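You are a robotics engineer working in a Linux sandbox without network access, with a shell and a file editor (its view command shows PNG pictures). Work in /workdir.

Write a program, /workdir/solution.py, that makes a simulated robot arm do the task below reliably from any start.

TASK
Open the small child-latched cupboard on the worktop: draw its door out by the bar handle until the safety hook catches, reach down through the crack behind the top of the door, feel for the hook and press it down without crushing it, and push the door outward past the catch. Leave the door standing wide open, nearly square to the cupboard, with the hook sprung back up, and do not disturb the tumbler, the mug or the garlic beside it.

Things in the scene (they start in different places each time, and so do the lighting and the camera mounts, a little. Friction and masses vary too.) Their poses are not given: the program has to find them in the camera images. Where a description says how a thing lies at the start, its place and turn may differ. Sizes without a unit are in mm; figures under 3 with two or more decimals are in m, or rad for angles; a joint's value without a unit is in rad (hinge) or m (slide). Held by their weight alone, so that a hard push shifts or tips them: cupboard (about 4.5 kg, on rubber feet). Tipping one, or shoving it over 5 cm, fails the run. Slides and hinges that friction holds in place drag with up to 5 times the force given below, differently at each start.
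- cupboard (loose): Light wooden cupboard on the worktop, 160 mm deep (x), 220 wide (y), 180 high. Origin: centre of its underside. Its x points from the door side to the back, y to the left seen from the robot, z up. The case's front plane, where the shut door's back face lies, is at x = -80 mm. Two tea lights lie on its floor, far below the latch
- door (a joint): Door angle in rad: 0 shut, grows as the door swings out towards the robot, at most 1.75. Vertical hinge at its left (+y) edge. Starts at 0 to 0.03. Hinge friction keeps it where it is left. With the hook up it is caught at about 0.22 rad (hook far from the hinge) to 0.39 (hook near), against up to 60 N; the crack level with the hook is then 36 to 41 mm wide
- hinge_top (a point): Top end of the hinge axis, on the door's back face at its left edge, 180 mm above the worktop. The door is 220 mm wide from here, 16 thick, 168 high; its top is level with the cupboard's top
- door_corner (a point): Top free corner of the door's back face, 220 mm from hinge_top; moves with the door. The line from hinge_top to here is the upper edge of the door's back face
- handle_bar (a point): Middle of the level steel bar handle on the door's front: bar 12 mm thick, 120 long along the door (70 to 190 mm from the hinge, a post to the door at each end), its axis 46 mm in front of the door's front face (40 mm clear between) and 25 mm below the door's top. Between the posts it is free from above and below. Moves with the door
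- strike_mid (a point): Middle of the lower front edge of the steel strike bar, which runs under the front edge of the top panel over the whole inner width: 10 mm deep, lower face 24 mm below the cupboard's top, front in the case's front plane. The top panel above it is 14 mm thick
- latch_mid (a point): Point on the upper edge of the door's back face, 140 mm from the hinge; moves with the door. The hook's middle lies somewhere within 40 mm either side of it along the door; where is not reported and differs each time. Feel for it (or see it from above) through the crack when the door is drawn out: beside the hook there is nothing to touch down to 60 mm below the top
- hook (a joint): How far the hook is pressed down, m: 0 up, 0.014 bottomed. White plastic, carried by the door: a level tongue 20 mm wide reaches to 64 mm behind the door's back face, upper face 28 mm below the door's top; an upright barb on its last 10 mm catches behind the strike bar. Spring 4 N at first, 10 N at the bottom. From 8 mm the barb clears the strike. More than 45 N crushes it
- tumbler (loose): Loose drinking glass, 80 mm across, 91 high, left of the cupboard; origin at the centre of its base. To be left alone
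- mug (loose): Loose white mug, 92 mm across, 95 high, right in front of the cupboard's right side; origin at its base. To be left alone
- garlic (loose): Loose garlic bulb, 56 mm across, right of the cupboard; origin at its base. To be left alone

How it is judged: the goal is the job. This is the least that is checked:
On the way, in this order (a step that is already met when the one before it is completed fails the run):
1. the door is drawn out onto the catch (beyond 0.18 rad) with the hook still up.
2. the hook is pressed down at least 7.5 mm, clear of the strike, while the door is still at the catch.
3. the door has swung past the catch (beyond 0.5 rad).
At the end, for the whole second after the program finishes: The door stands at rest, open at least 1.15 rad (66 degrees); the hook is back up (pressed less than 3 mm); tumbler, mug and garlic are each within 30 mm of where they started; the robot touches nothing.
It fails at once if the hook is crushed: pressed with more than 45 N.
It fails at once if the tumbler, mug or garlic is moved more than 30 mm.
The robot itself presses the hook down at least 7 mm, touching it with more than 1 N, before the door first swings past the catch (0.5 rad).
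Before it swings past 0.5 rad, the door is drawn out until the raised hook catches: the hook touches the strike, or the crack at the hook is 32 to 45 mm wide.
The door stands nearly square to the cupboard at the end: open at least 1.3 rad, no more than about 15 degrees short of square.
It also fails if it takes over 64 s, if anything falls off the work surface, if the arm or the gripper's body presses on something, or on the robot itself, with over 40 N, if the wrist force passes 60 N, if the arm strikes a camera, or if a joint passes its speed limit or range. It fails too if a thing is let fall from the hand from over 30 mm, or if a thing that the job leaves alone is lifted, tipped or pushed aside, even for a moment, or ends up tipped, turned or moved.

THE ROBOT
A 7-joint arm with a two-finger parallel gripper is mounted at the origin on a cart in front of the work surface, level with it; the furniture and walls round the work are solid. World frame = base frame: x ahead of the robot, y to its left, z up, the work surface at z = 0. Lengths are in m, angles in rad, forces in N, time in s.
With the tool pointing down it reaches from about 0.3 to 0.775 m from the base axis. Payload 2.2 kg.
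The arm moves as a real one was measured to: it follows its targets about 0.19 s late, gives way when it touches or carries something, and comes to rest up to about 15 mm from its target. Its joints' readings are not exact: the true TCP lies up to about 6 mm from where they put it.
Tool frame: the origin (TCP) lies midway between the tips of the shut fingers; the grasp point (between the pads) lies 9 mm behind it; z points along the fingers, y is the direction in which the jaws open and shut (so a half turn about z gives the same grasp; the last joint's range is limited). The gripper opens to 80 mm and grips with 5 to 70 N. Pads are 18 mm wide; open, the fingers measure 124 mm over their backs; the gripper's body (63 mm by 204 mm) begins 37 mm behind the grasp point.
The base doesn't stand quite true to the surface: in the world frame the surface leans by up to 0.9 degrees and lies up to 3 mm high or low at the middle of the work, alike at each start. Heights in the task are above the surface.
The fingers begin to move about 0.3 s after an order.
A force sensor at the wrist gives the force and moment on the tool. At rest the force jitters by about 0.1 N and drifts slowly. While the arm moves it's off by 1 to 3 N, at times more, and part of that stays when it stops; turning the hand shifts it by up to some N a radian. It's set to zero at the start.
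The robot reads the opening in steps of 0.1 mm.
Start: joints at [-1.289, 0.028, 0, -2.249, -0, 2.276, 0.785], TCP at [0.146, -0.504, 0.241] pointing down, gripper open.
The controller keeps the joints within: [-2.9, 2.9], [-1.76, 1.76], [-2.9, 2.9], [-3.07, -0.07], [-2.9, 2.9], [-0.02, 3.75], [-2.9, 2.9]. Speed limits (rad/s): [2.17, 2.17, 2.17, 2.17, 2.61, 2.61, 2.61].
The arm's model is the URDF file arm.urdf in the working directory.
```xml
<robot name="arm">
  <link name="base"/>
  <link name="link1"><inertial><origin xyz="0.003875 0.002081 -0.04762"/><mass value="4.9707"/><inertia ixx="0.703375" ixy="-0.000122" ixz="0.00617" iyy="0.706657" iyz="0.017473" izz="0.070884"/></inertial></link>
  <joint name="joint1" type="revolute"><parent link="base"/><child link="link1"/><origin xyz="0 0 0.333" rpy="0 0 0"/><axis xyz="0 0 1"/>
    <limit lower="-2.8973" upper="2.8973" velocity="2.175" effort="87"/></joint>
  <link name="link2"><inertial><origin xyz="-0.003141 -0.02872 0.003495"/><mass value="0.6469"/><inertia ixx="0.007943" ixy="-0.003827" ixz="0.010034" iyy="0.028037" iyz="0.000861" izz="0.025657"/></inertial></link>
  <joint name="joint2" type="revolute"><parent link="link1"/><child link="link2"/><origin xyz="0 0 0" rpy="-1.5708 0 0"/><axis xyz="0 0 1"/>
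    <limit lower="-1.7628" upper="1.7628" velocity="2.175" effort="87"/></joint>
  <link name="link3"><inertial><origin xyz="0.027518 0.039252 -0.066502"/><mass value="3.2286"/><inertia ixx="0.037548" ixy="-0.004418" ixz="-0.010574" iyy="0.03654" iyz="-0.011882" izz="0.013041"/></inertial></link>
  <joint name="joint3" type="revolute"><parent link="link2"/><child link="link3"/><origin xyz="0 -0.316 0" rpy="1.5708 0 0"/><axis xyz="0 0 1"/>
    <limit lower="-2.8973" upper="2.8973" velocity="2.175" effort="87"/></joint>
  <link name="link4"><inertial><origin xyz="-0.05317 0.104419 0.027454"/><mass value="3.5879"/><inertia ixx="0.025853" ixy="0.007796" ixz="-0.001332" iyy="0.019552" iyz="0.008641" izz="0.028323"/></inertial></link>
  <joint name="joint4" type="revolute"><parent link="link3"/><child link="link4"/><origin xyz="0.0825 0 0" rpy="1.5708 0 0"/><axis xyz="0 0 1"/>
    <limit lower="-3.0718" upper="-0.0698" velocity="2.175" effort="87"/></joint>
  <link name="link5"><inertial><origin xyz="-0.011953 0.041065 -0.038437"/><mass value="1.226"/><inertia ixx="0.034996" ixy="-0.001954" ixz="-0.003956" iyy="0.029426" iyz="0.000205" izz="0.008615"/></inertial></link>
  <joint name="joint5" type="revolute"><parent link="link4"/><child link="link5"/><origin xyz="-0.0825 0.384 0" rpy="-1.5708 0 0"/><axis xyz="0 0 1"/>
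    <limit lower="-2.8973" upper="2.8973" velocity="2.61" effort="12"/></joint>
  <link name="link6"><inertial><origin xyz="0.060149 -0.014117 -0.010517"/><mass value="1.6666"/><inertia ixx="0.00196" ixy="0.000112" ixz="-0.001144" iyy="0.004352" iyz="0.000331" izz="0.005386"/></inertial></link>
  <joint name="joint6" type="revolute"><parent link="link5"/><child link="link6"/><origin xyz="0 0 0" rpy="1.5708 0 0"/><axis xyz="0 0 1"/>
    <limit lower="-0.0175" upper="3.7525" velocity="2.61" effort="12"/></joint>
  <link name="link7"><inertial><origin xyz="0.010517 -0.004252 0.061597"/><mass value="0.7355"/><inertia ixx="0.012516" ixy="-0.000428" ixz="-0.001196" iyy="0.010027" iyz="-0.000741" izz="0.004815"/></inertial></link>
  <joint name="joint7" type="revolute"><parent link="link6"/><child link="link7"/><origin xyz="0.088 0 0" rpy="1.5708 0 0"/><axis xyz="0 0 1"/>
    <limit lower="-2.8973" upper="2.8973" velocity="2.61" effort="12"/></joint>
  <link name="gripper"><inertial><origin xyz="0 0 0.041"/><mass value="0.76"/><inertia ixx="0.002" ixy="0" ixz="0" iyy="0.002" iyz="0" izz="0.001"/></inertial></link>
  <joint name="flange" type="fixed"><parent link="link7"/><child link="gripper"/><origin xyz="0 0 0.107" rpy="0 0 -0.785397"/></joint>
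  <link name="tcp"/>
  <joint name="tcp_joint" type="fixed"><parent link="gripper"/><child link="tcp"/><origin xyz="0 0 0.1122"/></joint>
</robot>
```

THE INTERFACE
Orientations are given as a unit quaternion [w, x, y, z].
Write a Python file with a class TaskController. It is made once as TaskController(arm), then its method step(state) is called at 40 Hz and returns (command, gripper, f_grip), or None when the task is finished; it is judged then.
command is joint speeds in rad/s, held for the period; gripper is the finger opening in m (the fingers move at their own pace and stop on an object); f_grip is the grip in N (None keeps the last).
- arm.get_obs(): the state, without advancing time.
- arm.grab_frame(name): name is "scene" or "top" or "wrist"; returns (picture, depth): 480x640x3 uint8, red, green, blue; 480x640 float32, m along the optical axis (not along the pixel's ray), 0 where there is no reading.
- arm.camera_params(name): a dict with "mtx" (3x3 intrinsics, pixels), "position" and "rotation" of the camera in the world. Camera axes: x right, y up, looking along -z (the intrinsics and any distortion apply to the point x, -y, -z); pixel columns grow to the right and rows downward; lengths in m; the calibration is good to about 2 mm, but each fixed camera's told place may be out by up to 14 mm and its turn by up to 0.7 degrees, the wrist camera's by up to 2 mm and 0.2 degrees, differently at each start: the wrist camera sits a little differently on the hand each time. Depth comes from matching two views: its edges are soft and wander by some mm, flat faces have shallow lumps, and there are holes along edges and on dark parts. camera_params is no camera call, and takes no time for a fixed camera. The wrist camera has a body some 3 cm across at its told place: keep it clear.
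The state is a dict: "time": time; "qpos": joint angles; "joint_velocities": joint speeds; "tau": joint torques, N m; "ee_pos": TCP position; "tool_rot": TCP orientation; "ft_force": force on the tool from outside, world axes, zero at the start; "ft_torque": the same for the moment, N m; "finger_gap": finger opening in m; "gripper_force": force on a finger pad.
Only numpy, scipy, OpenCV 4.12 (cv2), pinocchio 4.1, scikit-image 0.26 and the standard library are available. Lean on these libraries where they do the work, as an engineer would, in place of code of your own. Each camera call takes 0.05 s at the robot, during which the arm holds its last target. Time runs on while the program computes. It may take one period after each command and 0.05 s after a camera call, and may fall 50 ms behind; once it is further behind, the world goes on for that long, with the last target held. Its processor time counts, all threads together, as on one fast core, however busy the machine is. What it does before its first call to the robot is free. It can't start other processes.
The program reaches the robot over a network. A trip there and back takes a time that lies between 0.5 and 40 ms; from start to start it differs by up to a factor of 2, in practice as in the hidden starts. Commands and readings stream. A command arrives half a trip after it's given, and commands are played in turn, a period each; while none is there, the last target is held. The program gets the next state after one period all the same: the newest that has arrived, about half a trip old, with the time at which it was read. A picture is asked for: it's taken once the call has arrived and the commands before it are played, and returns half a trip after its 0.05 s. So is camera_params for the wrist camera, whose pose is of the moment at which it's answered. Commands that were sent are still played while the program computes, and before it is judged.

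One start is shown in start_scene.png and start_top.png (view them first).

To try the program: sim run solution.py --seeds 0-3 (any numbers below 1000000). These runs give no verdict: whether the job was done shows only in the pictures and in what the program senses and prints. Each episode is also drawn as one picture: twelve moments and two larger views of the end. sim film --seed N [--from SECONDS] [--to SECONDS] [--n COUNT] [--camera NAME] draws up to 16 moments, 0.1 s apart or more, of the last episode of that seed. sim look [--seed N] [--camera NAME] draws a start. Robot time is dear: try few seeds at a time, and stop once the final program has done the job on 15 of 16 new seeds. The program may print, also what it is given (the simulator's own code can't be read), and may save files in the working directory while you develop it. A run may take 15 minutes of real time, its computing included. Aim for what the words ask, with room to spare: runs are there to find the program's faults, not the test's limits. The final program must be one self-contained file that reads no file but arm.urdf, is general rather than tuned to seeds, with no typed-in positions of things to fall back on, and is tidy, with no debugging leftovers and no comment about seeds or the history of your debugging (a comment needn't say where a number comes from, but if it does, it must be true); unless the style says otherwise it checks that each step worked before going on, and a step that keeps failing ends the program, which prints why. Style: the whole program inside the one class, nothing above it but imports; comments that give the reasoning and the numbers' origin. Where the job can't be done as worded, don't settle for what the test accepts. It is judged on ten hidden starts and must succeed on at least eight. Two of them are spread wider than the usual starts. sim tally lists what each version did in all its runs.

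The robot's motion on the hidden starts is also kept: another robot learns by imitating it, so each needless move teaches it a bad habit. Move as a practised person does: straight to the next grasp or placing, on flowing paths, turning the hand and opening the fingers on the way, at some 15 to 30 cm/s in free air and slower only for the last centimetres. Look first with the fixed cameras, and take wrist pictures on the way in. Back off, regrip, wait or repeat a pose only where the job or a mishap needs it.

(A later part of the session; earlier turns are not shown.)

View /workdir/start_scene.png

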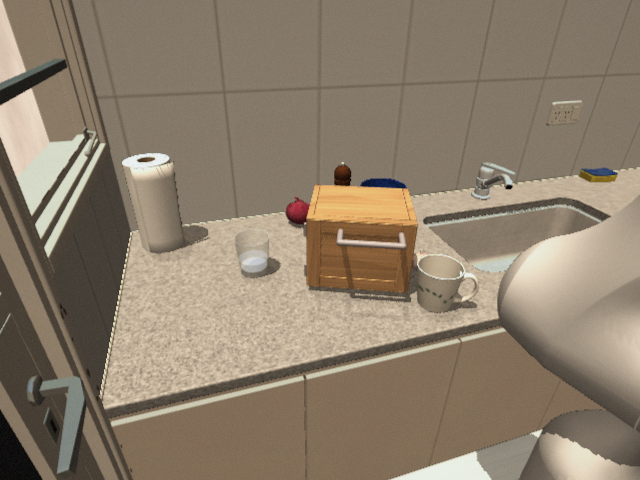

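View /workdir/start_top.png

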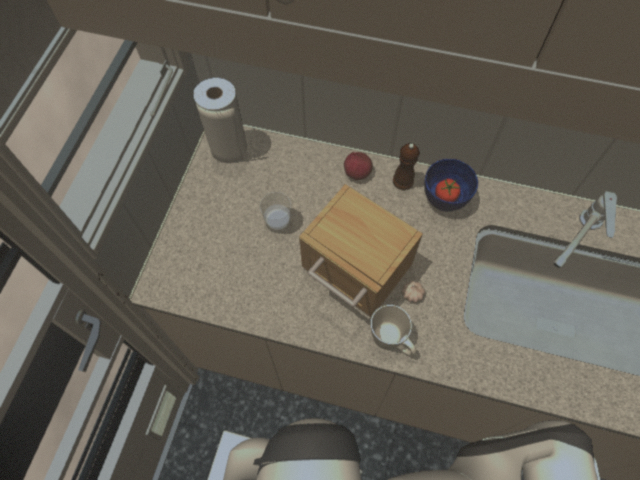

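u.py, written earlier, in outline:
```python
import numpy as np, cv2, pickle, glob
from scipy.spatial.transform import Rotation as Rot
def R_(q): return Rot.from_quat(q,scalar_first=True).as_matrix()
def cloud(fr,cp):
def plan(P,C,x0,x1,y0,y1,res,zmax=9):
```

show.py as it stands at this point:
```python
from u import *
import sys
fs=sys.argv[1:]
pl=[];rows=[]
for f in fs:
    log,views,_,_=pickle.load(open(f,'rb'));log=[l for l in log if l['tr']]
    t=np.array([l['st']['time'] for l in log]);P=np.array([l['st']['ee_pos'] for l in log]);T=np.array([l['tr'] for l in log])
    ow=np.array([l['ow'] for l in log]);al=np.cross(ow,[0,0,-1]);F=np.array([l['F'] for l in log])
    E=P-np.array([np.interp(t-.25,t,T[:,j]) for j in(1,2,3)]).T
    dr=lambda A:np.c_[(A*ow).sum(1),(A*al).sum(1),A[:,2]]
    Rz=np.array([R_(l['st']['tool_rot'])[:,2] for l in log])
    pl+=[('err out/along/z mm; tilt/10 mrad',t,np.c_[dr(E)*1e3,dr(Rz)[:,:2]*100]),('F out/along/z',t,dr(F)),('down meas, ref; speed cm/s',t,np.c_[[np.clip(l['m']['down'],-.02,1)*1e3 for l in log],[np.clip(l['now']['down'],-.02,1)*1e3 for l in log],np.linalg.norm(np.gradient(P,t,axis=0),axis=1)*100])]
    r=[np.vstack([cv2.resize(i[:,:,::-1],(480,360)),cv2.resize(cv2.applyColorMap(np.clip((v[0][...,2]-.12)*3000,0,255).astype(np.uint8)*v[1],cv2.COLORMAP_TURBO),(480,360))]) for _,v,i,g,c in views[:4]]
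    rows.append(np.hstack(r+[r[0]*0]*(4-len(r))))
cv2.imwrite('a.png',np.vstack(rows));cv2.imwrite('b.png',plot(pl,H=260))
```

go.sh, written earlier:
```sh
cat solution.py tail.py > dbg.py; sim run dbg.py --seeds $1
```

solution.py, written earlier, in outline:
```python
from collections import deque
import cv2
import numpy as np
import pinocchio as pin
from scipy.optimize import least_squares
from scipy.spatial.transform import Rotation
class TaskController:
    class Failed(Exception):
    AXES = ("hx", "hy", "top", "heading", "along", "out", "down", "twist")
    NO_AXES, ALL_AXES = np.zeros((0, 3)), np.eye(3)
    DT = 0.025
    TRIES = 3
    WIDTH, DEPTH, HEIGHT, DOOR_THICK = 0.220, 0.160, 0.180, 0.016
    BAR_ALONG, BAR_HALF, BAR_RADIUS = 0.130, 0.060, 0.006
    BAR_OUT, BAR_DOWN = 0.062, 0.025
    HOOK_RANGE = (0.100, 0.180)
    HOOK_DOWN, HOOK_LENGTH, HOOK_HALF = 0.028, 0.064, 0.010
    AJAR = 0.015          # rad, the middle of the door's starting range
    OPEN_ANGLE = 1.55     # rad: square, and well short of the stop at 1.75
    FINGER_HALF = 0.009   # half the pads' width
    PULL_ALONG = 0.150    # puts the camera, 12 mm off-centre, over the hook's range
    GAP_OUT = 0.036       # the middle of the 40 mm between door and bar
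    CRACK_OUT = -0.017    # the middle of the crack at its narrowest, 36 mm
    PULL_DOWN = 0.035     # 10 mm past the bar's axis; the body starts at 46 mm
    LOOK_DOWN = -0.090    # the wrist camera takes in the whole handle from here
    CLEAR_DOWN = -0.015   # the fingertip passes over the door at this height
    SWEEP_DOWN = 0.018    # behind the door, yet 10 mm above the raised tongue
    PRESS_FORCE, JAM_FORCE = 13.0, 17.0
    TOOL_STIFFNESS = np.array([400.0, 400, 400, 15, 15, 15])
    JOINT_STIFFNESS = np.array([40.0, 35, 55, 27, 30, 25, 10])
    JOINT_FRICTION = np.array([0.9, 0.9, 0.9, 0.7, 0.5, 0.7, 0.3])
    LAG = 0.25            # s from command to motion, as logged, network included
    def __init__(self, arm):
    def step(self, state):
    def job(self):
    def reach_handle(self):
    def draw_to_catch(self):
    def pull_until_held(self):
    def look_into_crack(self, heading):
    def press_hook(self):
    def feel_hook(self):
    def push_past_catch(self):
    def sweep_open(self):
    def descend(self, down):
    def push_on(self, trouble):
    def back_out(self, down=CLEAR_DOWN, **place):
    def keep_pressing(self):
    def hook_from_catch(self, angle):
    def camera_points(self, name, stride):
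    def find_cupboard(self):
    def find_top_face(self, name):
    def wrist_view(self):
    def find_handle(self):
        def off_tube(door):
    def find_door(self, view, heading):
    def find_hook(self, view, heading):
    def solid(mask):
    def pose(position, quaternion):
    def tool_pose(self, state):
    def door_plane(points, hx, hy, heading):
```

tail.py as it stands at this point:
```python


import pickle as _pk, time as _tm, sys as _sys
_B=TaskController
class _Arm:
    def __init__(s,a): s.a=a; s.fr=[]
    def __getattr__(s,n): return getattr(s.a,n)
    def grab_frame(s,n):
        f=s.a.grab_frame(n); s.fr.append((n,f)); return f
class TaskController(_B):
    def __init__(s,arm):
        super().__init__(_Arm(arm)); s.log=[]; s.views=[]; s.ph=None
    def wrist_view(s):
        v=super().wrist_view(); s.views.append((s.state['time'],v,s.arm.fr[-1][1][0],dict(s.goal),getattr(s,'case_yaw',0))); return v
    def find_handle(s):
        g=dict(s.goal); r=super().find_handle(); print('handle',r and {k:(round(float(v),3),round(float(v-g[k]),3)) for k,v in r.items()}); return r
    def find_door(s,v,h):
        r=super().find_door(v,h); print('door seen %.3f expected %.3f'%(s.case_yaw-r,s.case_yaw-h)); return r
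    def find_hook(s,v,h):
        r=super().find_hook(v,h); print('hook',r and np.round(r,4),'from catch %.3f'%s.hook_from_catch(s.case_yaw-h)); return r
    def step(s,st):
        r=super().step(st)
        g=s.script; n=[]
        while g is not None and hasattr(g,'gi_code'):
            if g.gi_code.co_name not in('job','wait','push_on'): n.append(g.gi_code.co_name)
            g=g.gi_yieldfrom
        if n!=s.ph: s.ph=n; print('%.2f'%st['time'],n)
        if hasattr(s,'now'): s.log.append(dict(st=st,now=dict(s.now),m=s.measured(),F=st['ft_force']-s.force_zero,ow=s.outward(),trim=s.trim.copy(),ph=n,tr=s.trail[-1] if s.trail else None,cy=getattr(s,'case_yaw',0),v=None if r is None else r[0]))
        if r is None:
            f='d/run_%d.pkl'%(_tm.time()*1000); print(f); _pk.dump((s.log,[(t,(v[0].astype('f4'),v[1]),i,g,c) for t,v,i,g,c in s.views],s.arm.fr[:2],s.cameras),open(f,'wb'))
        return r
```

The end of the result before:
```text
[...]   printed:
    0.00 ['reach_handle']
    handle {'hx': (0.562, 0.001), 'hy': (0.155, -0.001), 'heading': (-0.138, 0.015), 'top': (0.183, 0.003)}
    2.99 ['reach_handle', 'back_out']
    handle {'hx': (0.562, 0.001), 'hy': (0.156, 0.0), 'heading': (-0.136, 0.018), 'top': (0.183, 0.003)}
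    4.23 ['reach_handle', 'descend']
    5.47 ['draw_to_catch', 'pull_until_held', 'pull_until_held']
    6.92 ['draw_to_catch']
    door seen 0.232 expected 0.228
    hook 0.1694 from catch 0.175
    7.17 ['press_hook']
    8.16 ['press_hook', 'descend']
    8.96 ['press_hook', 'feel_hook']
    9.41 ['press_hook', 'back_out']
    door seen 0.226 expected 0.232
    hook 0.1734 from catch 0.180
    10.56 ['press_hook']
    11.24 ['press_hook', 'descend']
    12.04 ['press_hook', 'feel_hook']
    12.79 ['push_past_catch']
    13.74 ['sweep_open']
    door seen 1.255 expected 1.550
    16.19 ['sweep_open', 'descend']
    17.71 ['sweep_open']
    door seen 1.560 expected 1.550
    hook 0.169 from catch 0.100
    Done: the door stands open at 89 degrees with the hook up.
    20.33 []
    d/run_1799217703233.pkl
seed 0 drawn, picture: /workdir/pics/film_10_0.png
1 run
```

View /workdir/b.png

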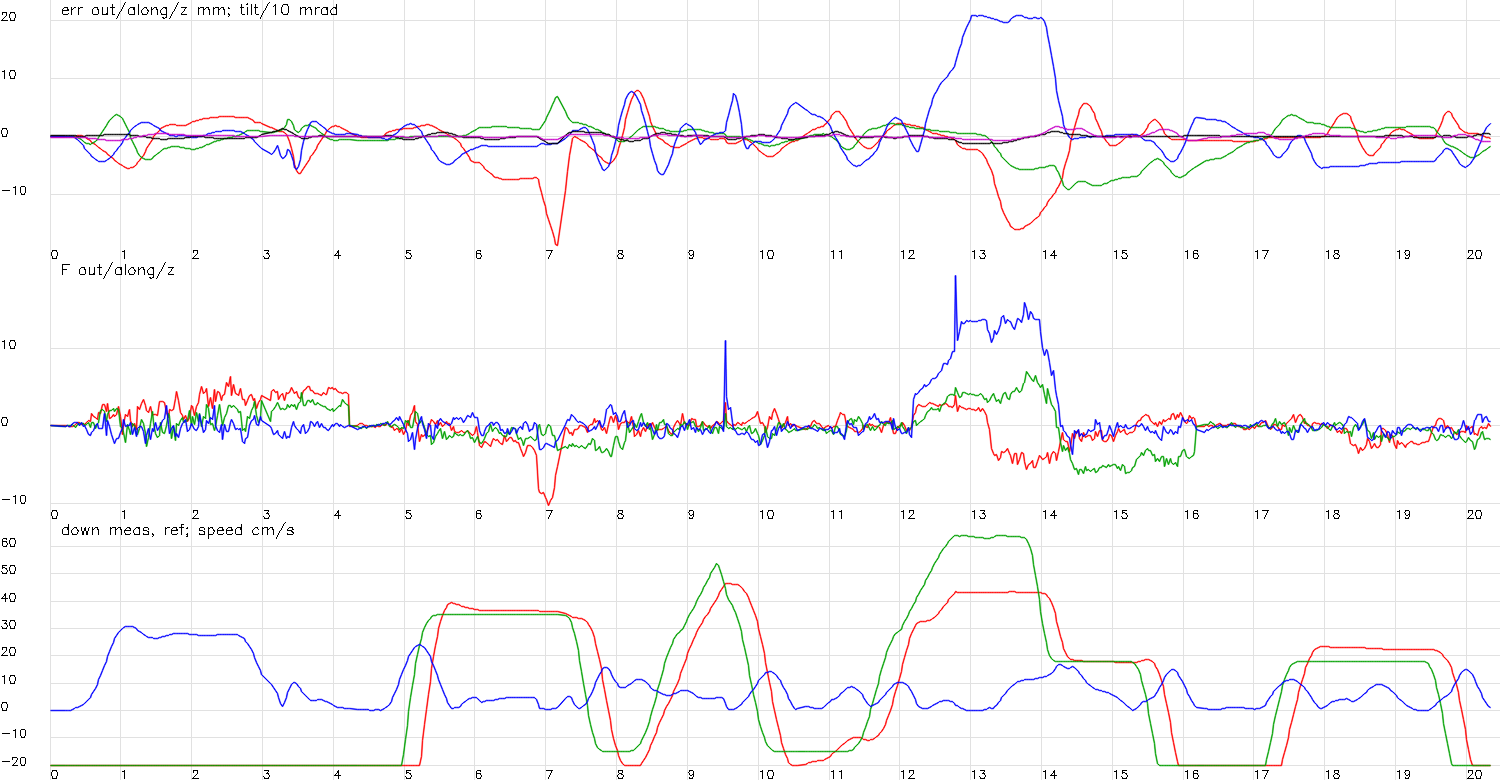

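```bash
cd /workdir; mkdir -p old; mv d/run* old/; cat > stat.py <<'E'
from u import *
import sys
for f in sys.argv[1:]:
    log,views,_,_=pickle.load(open(f,'rb'))
    t=np.array([l['st']['time'] for l in log]);P=np.array([l['st']['ee_pos'] for l in log]);Q=np.array([l['st']['qpos'] for l in log])
    ph=np.array(['/'.join(l['ph']) for l in log]);F=np.array([l['F'] for l in log]);fo=-(F*np.array([l['ow'] for l in log])).sum(1)
    def loc(k,n):
        x,y=(P[k,:2]-[n['hx'],n['hy']]).T;c,s=np.cos(n['heading']),np.sin(n['heading']);return (x*s-y*c)*1e3,(-x*c-y*s)*1e3,(n['top']-P[k,2])*1e3
    k=ph=='reach_handle/descend';a,o,d=loc(k,log[np.where(k)[0][-1]]['now']);r='gap out %.0f..%.0f'%(o[d>-2].min(),o[d>-2].max())
    k=np.char.startswith(ph,'press_hook');n=log[np.where(k)[0][-1]]['now'];a,o,d=loc(k,n)
    over=(o<25)&(o>-9);r+=' | hop clr %.0f crack out %.0f..%.0f al err %.0f of %.0f'%(-d[over].max(),o[(d>-2)&(o<8)].min(),o[(d>-2)&(o<8)].max(),a[-1]-n['along']*1e3,n['along']*1e3)
    D=np.array([l['m']['down'] for l in log])*1e3
    k=ph=='push_past_catch';r+=' | push d %.1f..%.1f Fz %.0f..%.0f Fo %.0f'%(D[k].min(),D[k].max(),F[k,2].min(),F[k,2].max(),fo[k].max())
    k=np.char.startswith(ph,'draw');r+=' | pull med %.1f max %.1f d %.0f'%(np.median(fo[k]),fo[k].max(),D[k].max())
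    r+=' | sweep Fo %.0f q4 %.2f q7 %.2f r %.2f'%(fo[ph=='sweep_open'].max(),Q[:,3].min(),Q[:,6].max(),np.hypot(*P[-1,:2]))
    print(r)
E
mv stat.py st.py; sh go.sh 4-11 | grep -v "\[\|drawn\|printed"; python3 st.py d/run*
```

```text
seed 4: ran (13.37 s)
  peaks (forces smoothed over 0.04 s; joint_speed as a share of its limit): {'wrist_N': 16.07, 'joint_speed': 0.35}
    handle {'hx': (0.584, 0.014), 'hy': (0.131, -0.006), 'heading': (-0.209, -0.001), 'top': (0.181, 0.001)}
    door seen 0.309 expected 0.317
    hook 0.1279 from catch 0.126
    door seen 1.526 expected 1.550
    hook 0.1266 from catch 0.100
    Done: the door stands open at 87 degrees with the hook up.
    d/run_1799217739861.pkl
seed 5: ran (13.65 s, 0.05 s of it while the program computed)
  peaks (forces smoothed over 0.04 s; joint_speed as a share of its limit): {'wrist_N': 14.89, 'joint_speed': 0.39}
    handle {'hx': (0.515, 0.0), 'hy': (0.191, -0.006), 'heading': (0.29, 0.035), 'top': (0.181, 0.001)}
    door seen 0.322 expected 0.335
    hook 0.1288 from catch 0.120
    door seen 1.527 expected 1.550
    hook 0.1288 from catch 0.100
    Done: the door stands open at 88 degrees with the hook up.
    d/run_1799217739494.pkl
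seed 6: ran (13.68 s, 0.05 s of it while the program computed)
  peaks (forces smoothed over 0.04 s; joint_speed as a share of its limit): {'wrist_N': 16.14, 'joint_speed': 0.4}
    handle {'hx': (0.624, 0.002), 'hy': (0.161, -0.009), 'heading': (0.036, 0.014), 'top': (0.185, 0.005)}
    door seen 0.262 expected 0.268
    hook 0.1471 from catch 0.153
    door seen 1.544 expected 1.550
    hook 0.1476 from catch 0.100
    Done: the door stands open at 88 degrees with the hook up.
    d/run_1799217739494.pkl
seed 7: ran (13.13 s)
  peaks (forces smoothed over 0.04 s; joint_speed as a share of its limit): {'wrist_N': 16.81, 'joint_speed': 0.38}
    handle {'hx': (0.581, 0.005), 'hy': (0.093, -0.004), 'heading': (-0.169, 0.017), 'top': (0.182, 0.002)}
    door seen 0.249 expected 0.253
    hook 0.1661 from catch 0.162
    door seen 1.556 expected 1.550
    hook 0.165 from catch 0.100
    Done: the door stands open at 89 degrees with the hook up.
    d/run_1799217739737.pkl
seed 8: ran (13.18 s)
  peaks (forces smoothed over 0.04 s; joint_speed as a share of its limit): {'wrist_N': 16.0, 'joint_speed': 0.35}
    handle {'hx': (0.597, -0.0), 'hy': (0.065, 0.001), 'heading': (-0.342, 0.006), 'top': (0.18, 0.0)}
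    door seen 0.297 expected 0.300
    hook 0.129 from catch 0.132
    door seen 1.543 expected 1.550
    hook 0.1276 from catch 0.100
    Done: the door stands open at 88 degrees with the hook up.
    d/run_1799217752733.pkl
seed 9: ran (13.47 s)
  peaks (forces smoothed over 0.04 s; joint_speed as a share of its limit): {'wrist_N': 16.05, 'joint_speed': 0.38}
    handle {'hx': (0.639, 0.004), 'hy': (0.157, -0.011), 'heading': (-0.045, 0.028), 'top': (0.183, 0.003)}
    door seen 0.237 expected 0.237
    hook 0.1695 from catch 0.171
    door seen 1.546 expected 1.550
    hook 0.1694 from catch 0.100
    Done: the door stands open at 89 degrees with the hook up.
    d/run_1799217752659.pkl
seed 10: ran (13.72 s, 0.05 s of it while the program computed)
  peaks (forces smoothed over 0.04 s; joint_speed as a share of its limit): {'wrist_N': 15.88, 'joint_speed': 0.33}
    handle {'hx': (0.604, 0.012), 'hy': (0.18, -0.005), 'heading': (-0.198, -0.029), 'top': (0.181, 0.001)}
    door seen 0.352 expected 0.350
    hook 0.1089 from catch 0.108
    door seen 1.544 expected 1.550
    hook 0.1054 from catch 0.100
    Done: the door stands open at 88 degrees with the hook up.
    d/run_1799217752109.pkl
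seed 11: ran (13.22 s)
  peaks (forces smoothed over 0.04 s; joint_speed as a share of its limit): {'wrist_N': 15.71, 'joint_speed': 0.37}
    handle {'hx': (0.626, 0.016), 'hy': (0.096, -0.003), 'heading': (-0.196, -0.002), 'top': (0.182, 0.002)}
    door seen 0.253 expected 0.249
    hook 0.1705 from catch 0.159
    door seen 1.566 expected 1.550
    hook 0.1683 from catch 0.100
    Done: the door stands open at 90 degrees with the hook up.
    d/run_1799217752686.pkl
8 run
Traceback (most recent call last):
  File "/workdir/st.py", line 4, in <module>
    log,views,_,_=pickle.load(open(f,'rb'))
                  ~~~~~~~~~~~^^^^^^^^^^^^^^
_pickle.UnpicklingError: invalid load key, '\x08'.
```

```bash
cd /workdir; rm d/run_1799217739494.pkl; sed -i "s|f='d/run_%d.pkl'%(_tm.time()\*1000)|f='d/run_%d_%d.pkl'%(_tm.time(),s.goal['hx']*1e5 if hasattr(s,'goal') else 0)|" tail.py; python3 st.py d/run*; python3 show.py d/run_1799217752109.pkl d/run_1799217752733.pkl; sim film --seed 10 --from 3.5 --to 12.5 --n 16; sim film --seed 5 --from 3.5 --to 13.5 --n 16 --camera top
```

View /workdir/b.png

```text
gap out 37..37 | hop clr 17 crack out -19..-17 al err 1 of 166 | push d 42.2..42.4 Fz 10..18 Fo 7 | pull med 1.8 max 10.1 d 37 | sweep Fo 7 q4 -2.63 q7 2.57 r 0.43
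gap out 35..35 | hop clr 16 crack out -19..-17 al err 1 of 128 | push d 40.6..40.8 Fz 12..19 Fo 7 | pull med 2.2 max 9.1 d 36 | sweep Fo 7 q4 -2.61 q7 2.57 r 0.47
gap out 36..36 | hop clr 18 crack out -19..-17 al err 0 of 109 | push d 39.5..39.6 Fz 12..19 Fo 5 | pull med 1.2 max 8.3 d 36 | sweep Fo 6 q4 -2.61 q7 2.57 r 0.52
gap out 36..37 | hop clr 17 crack out -19..-17 al err 0 of 169 | push d 43.0..43.2 Fz 12..18 Fo 5 | pull med 2.4 max 10.1 d 37 | sweep Fo 7 q4 -2.54 q7 2.58 r 0.49
gap out 35..35 | hop clr 18 crack out -19..-17 al err 1 of 170 | push d 42.1..42.3 Fz 12..18 Fo 5 | pull med 1.2 max 8.9 d 37 | sweep Fo 6 q4 -2.53 q7 2.58 r 0.47
gap out 37..37 | hop clr 18 crack out -19..-17 al err 1 of 129 | push d 40.5..40.6 Fz 11..17 Fo 6 | pull med 1.5 max 8.4 d 37 | sweep Fo 6 q4 -2.54 q7 2.57 r 0.48
picture: /workdir/pics/part_0_10.png
picture: /workdir/pics/part_1_5.png
```

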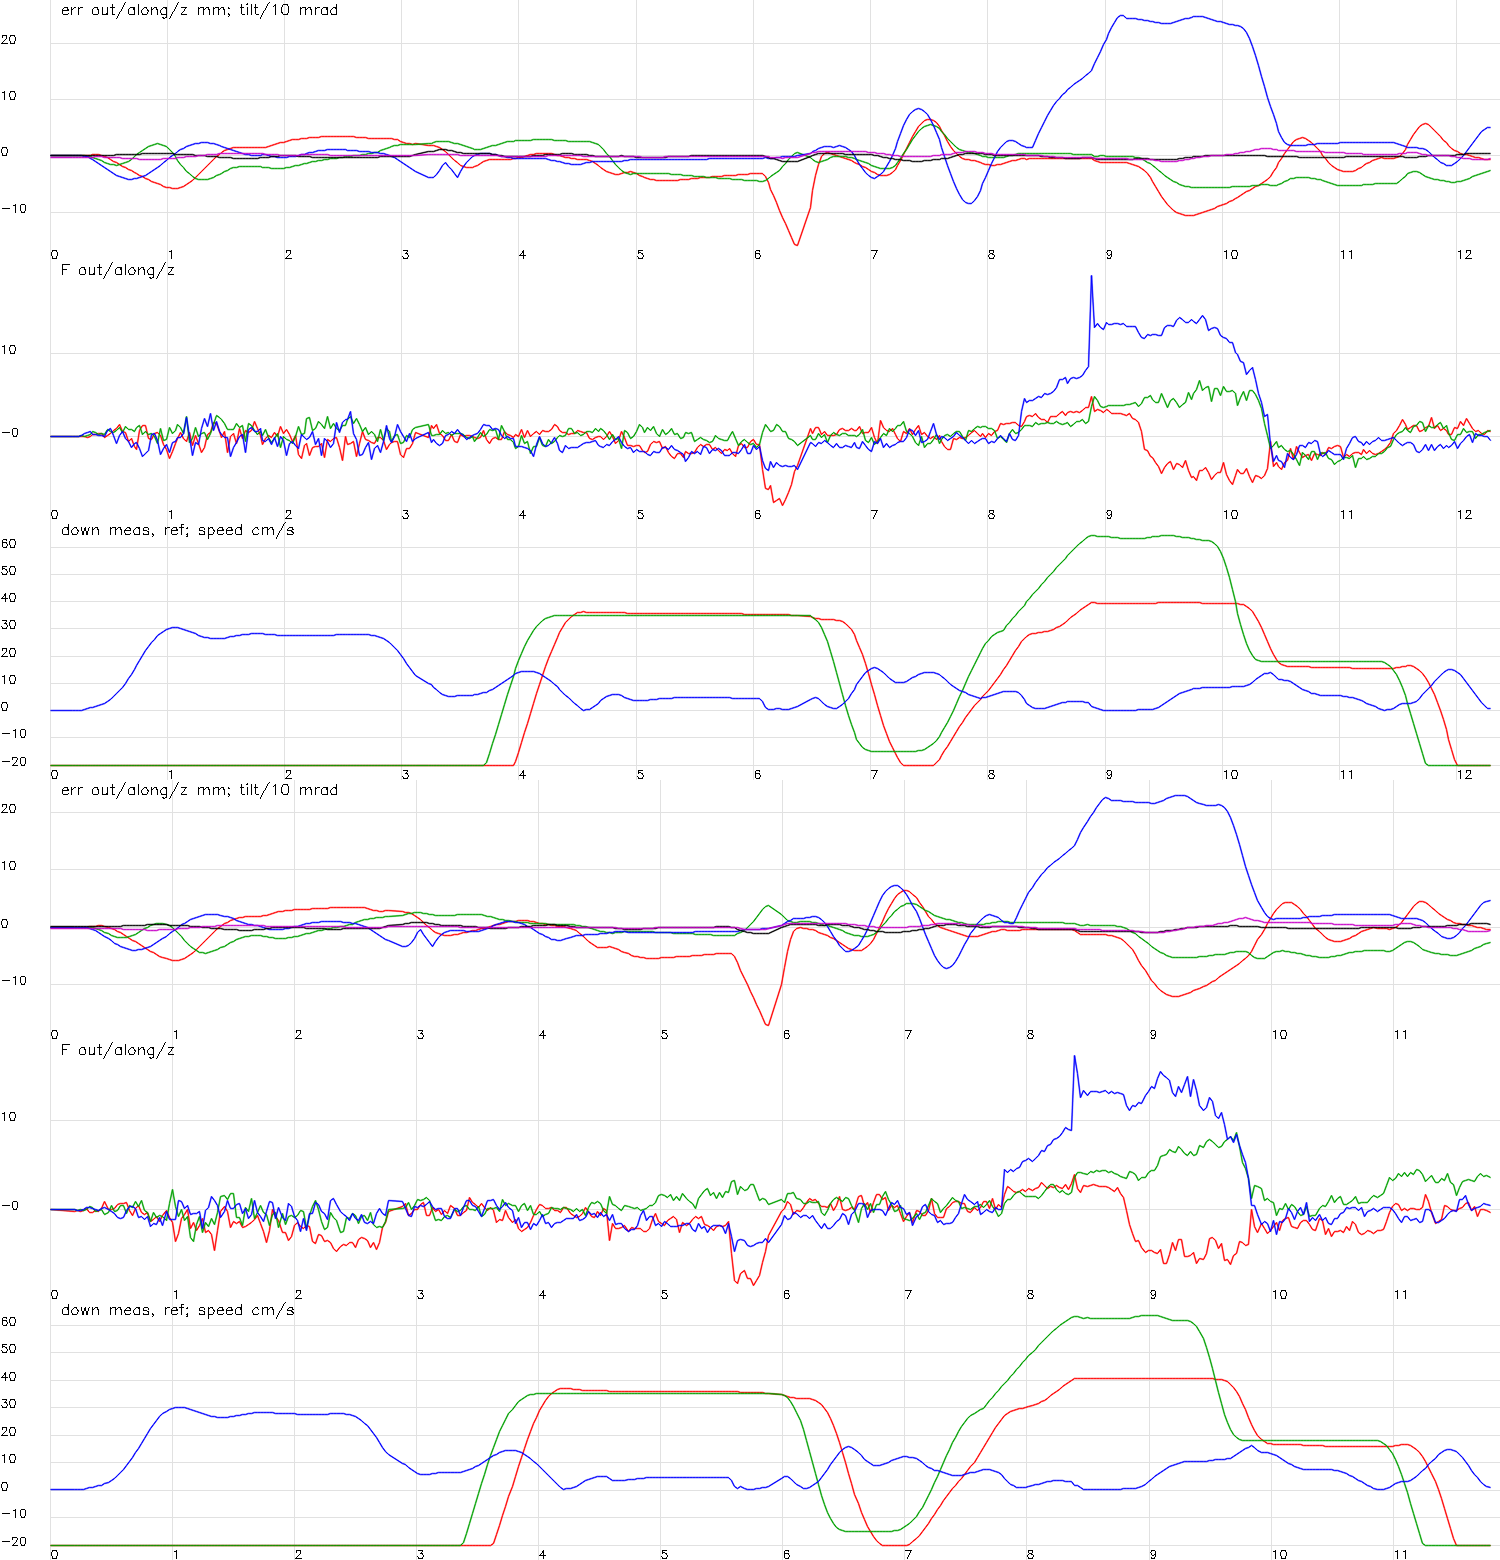

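View /workdir/pics/part_0_10.png

View /workdir/pics/part_1_5.png

```bash
cd /workdir; cat > v.py <<'E'
from u import *
from solution import TaskController as T
for f in sorted(glob.glob('d/run*')):
    log,views,fx,cams=pickle.load(open(f,'rb'))
    r=[]
    for t,(P,k),i,g,cy in views[1:]:
        l=min(log,key=lambda l:abs(l['st']['time']-t-(1.5 if len(r)==0 else 0)))
        a,o=T.door_plane(P,g['hx'],g['hy'],l['now']['heading']);d=g['top']-P[...,2]
        r.append((np.median(d[k&(abs(d)<.005)&(o>0)&(o<.014)])*1e3,np.median(d[k&(abs(d-.028)<.006)&(o<-.01)&(o>-.035)&(a>.08)])*1e3))
    D=np.array([l['m']['down'] for l in log]);F=np.array([l['F'][2] for l in log]);k=np.array([l['ph'][-1:]==['feel_hook'] for l in log])
    print(np.round(r,1).tolist(),'first force at %.1f bottom %.1f'%(D[k][np.argmax(F[k]>2.5)]*1e3,D.max()*1e3))
    class A:
        def grab_frame(s,n): return dict(fx)[n]
    c=T(A());c.cameras=cams;g=log[-1]['now'];cy=log[-1]['cy'];true=np.r_[T.door_point(g['hx'],g['hy'],cy,.11,-.072),cy]
    print('   ',[np.round((np.array(c.find_top_face(n))-true)*1e3) if c.find_top_face(n) else None for n in('top','scene')])
E
python3 v.py
```

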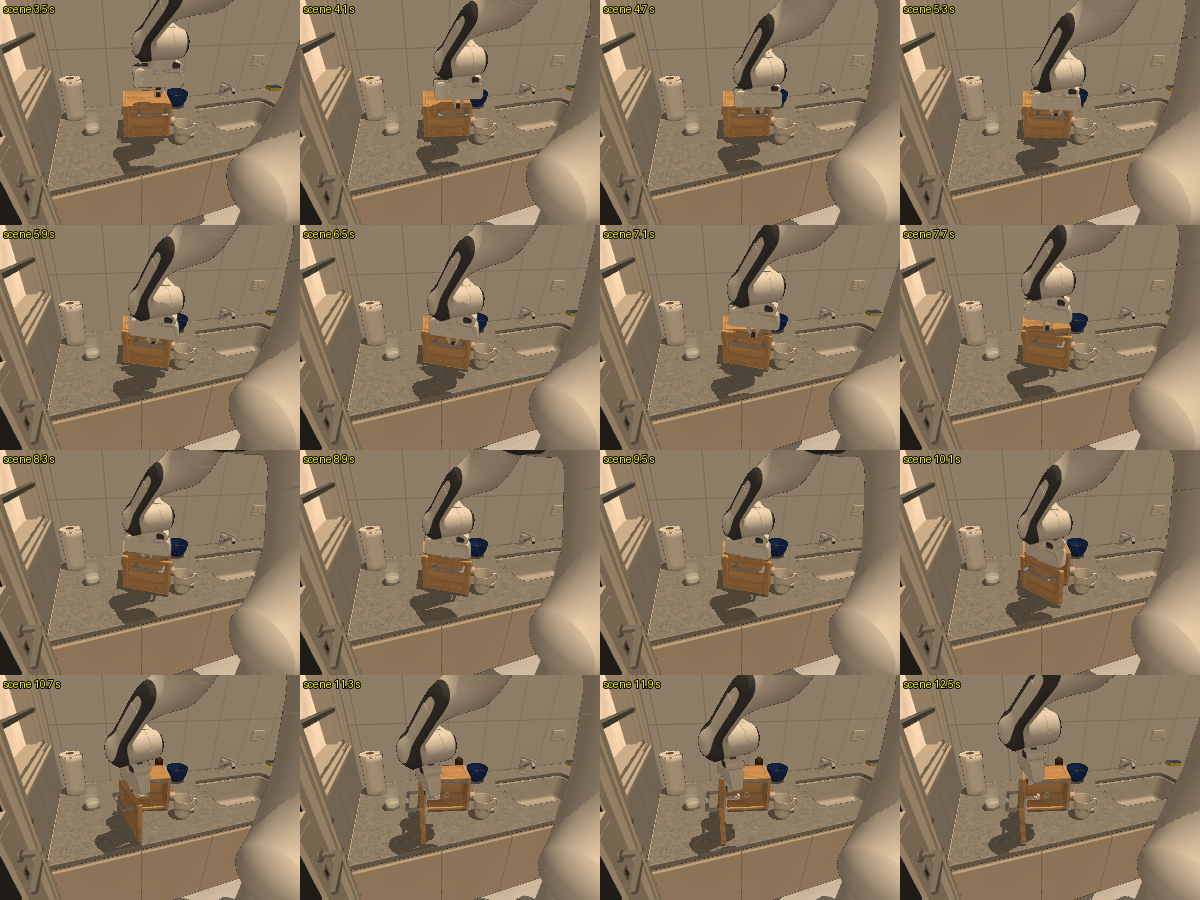

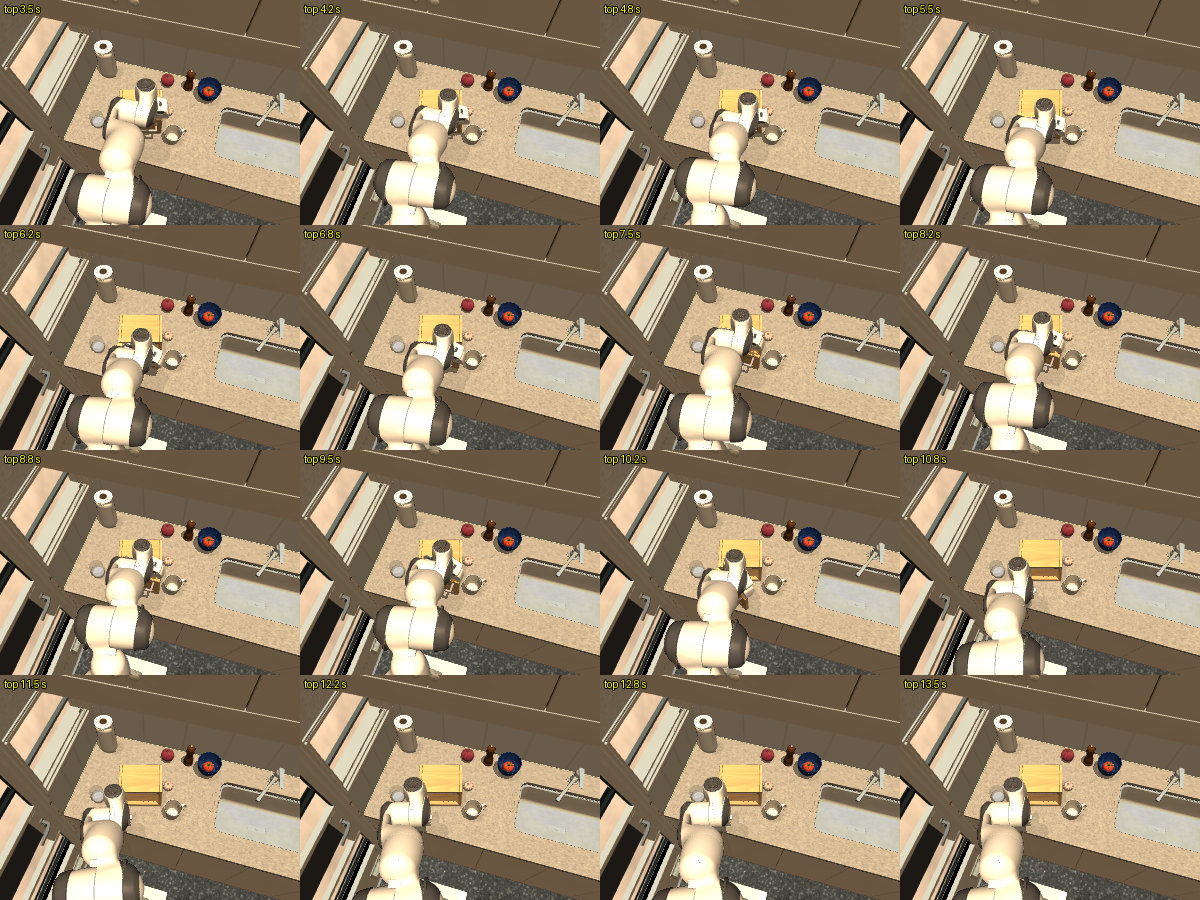

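```text
[[-0.6, 27.4], [-1.9, 26.5]] first force at 28.7 bottom 42.4
    [array([ -1.,   1., -21.]), array([-16.,   5., -43.])]
[[-0.0, 27.7], [-1.9, 26.6]] first force at 27.0 bottom 40.8
    [array([-15.,   0., -25.]), array([-17.,  10.,  -4.])]
[[-1.3, 26.2], [-2.2, 25.8]] first force at 25.3 bottom 39.6
    [array([-3.,  2., -6.]), array([-17.,  10.,  34.])]
[[-0.1, 27.6], [-1.4, 27.1]] first force at 28.8 bottom 43.2
    [array([  6.,   4., -54.]), array([-23.,  12., -33.])]
[[-0.1, 27.7], [-1.5, 26.5]] first force at 27.7 bottom 42.3
    [array([-19.,   1., -27.]), array([-17.,   5.,   1.])]
[[-1.7, 26.2], [-2.7, 25.6]] first force at 27.1 bottom 40.6
    [array([-2., -6., -6.]), array([ -2.,   3., -36.])]
```

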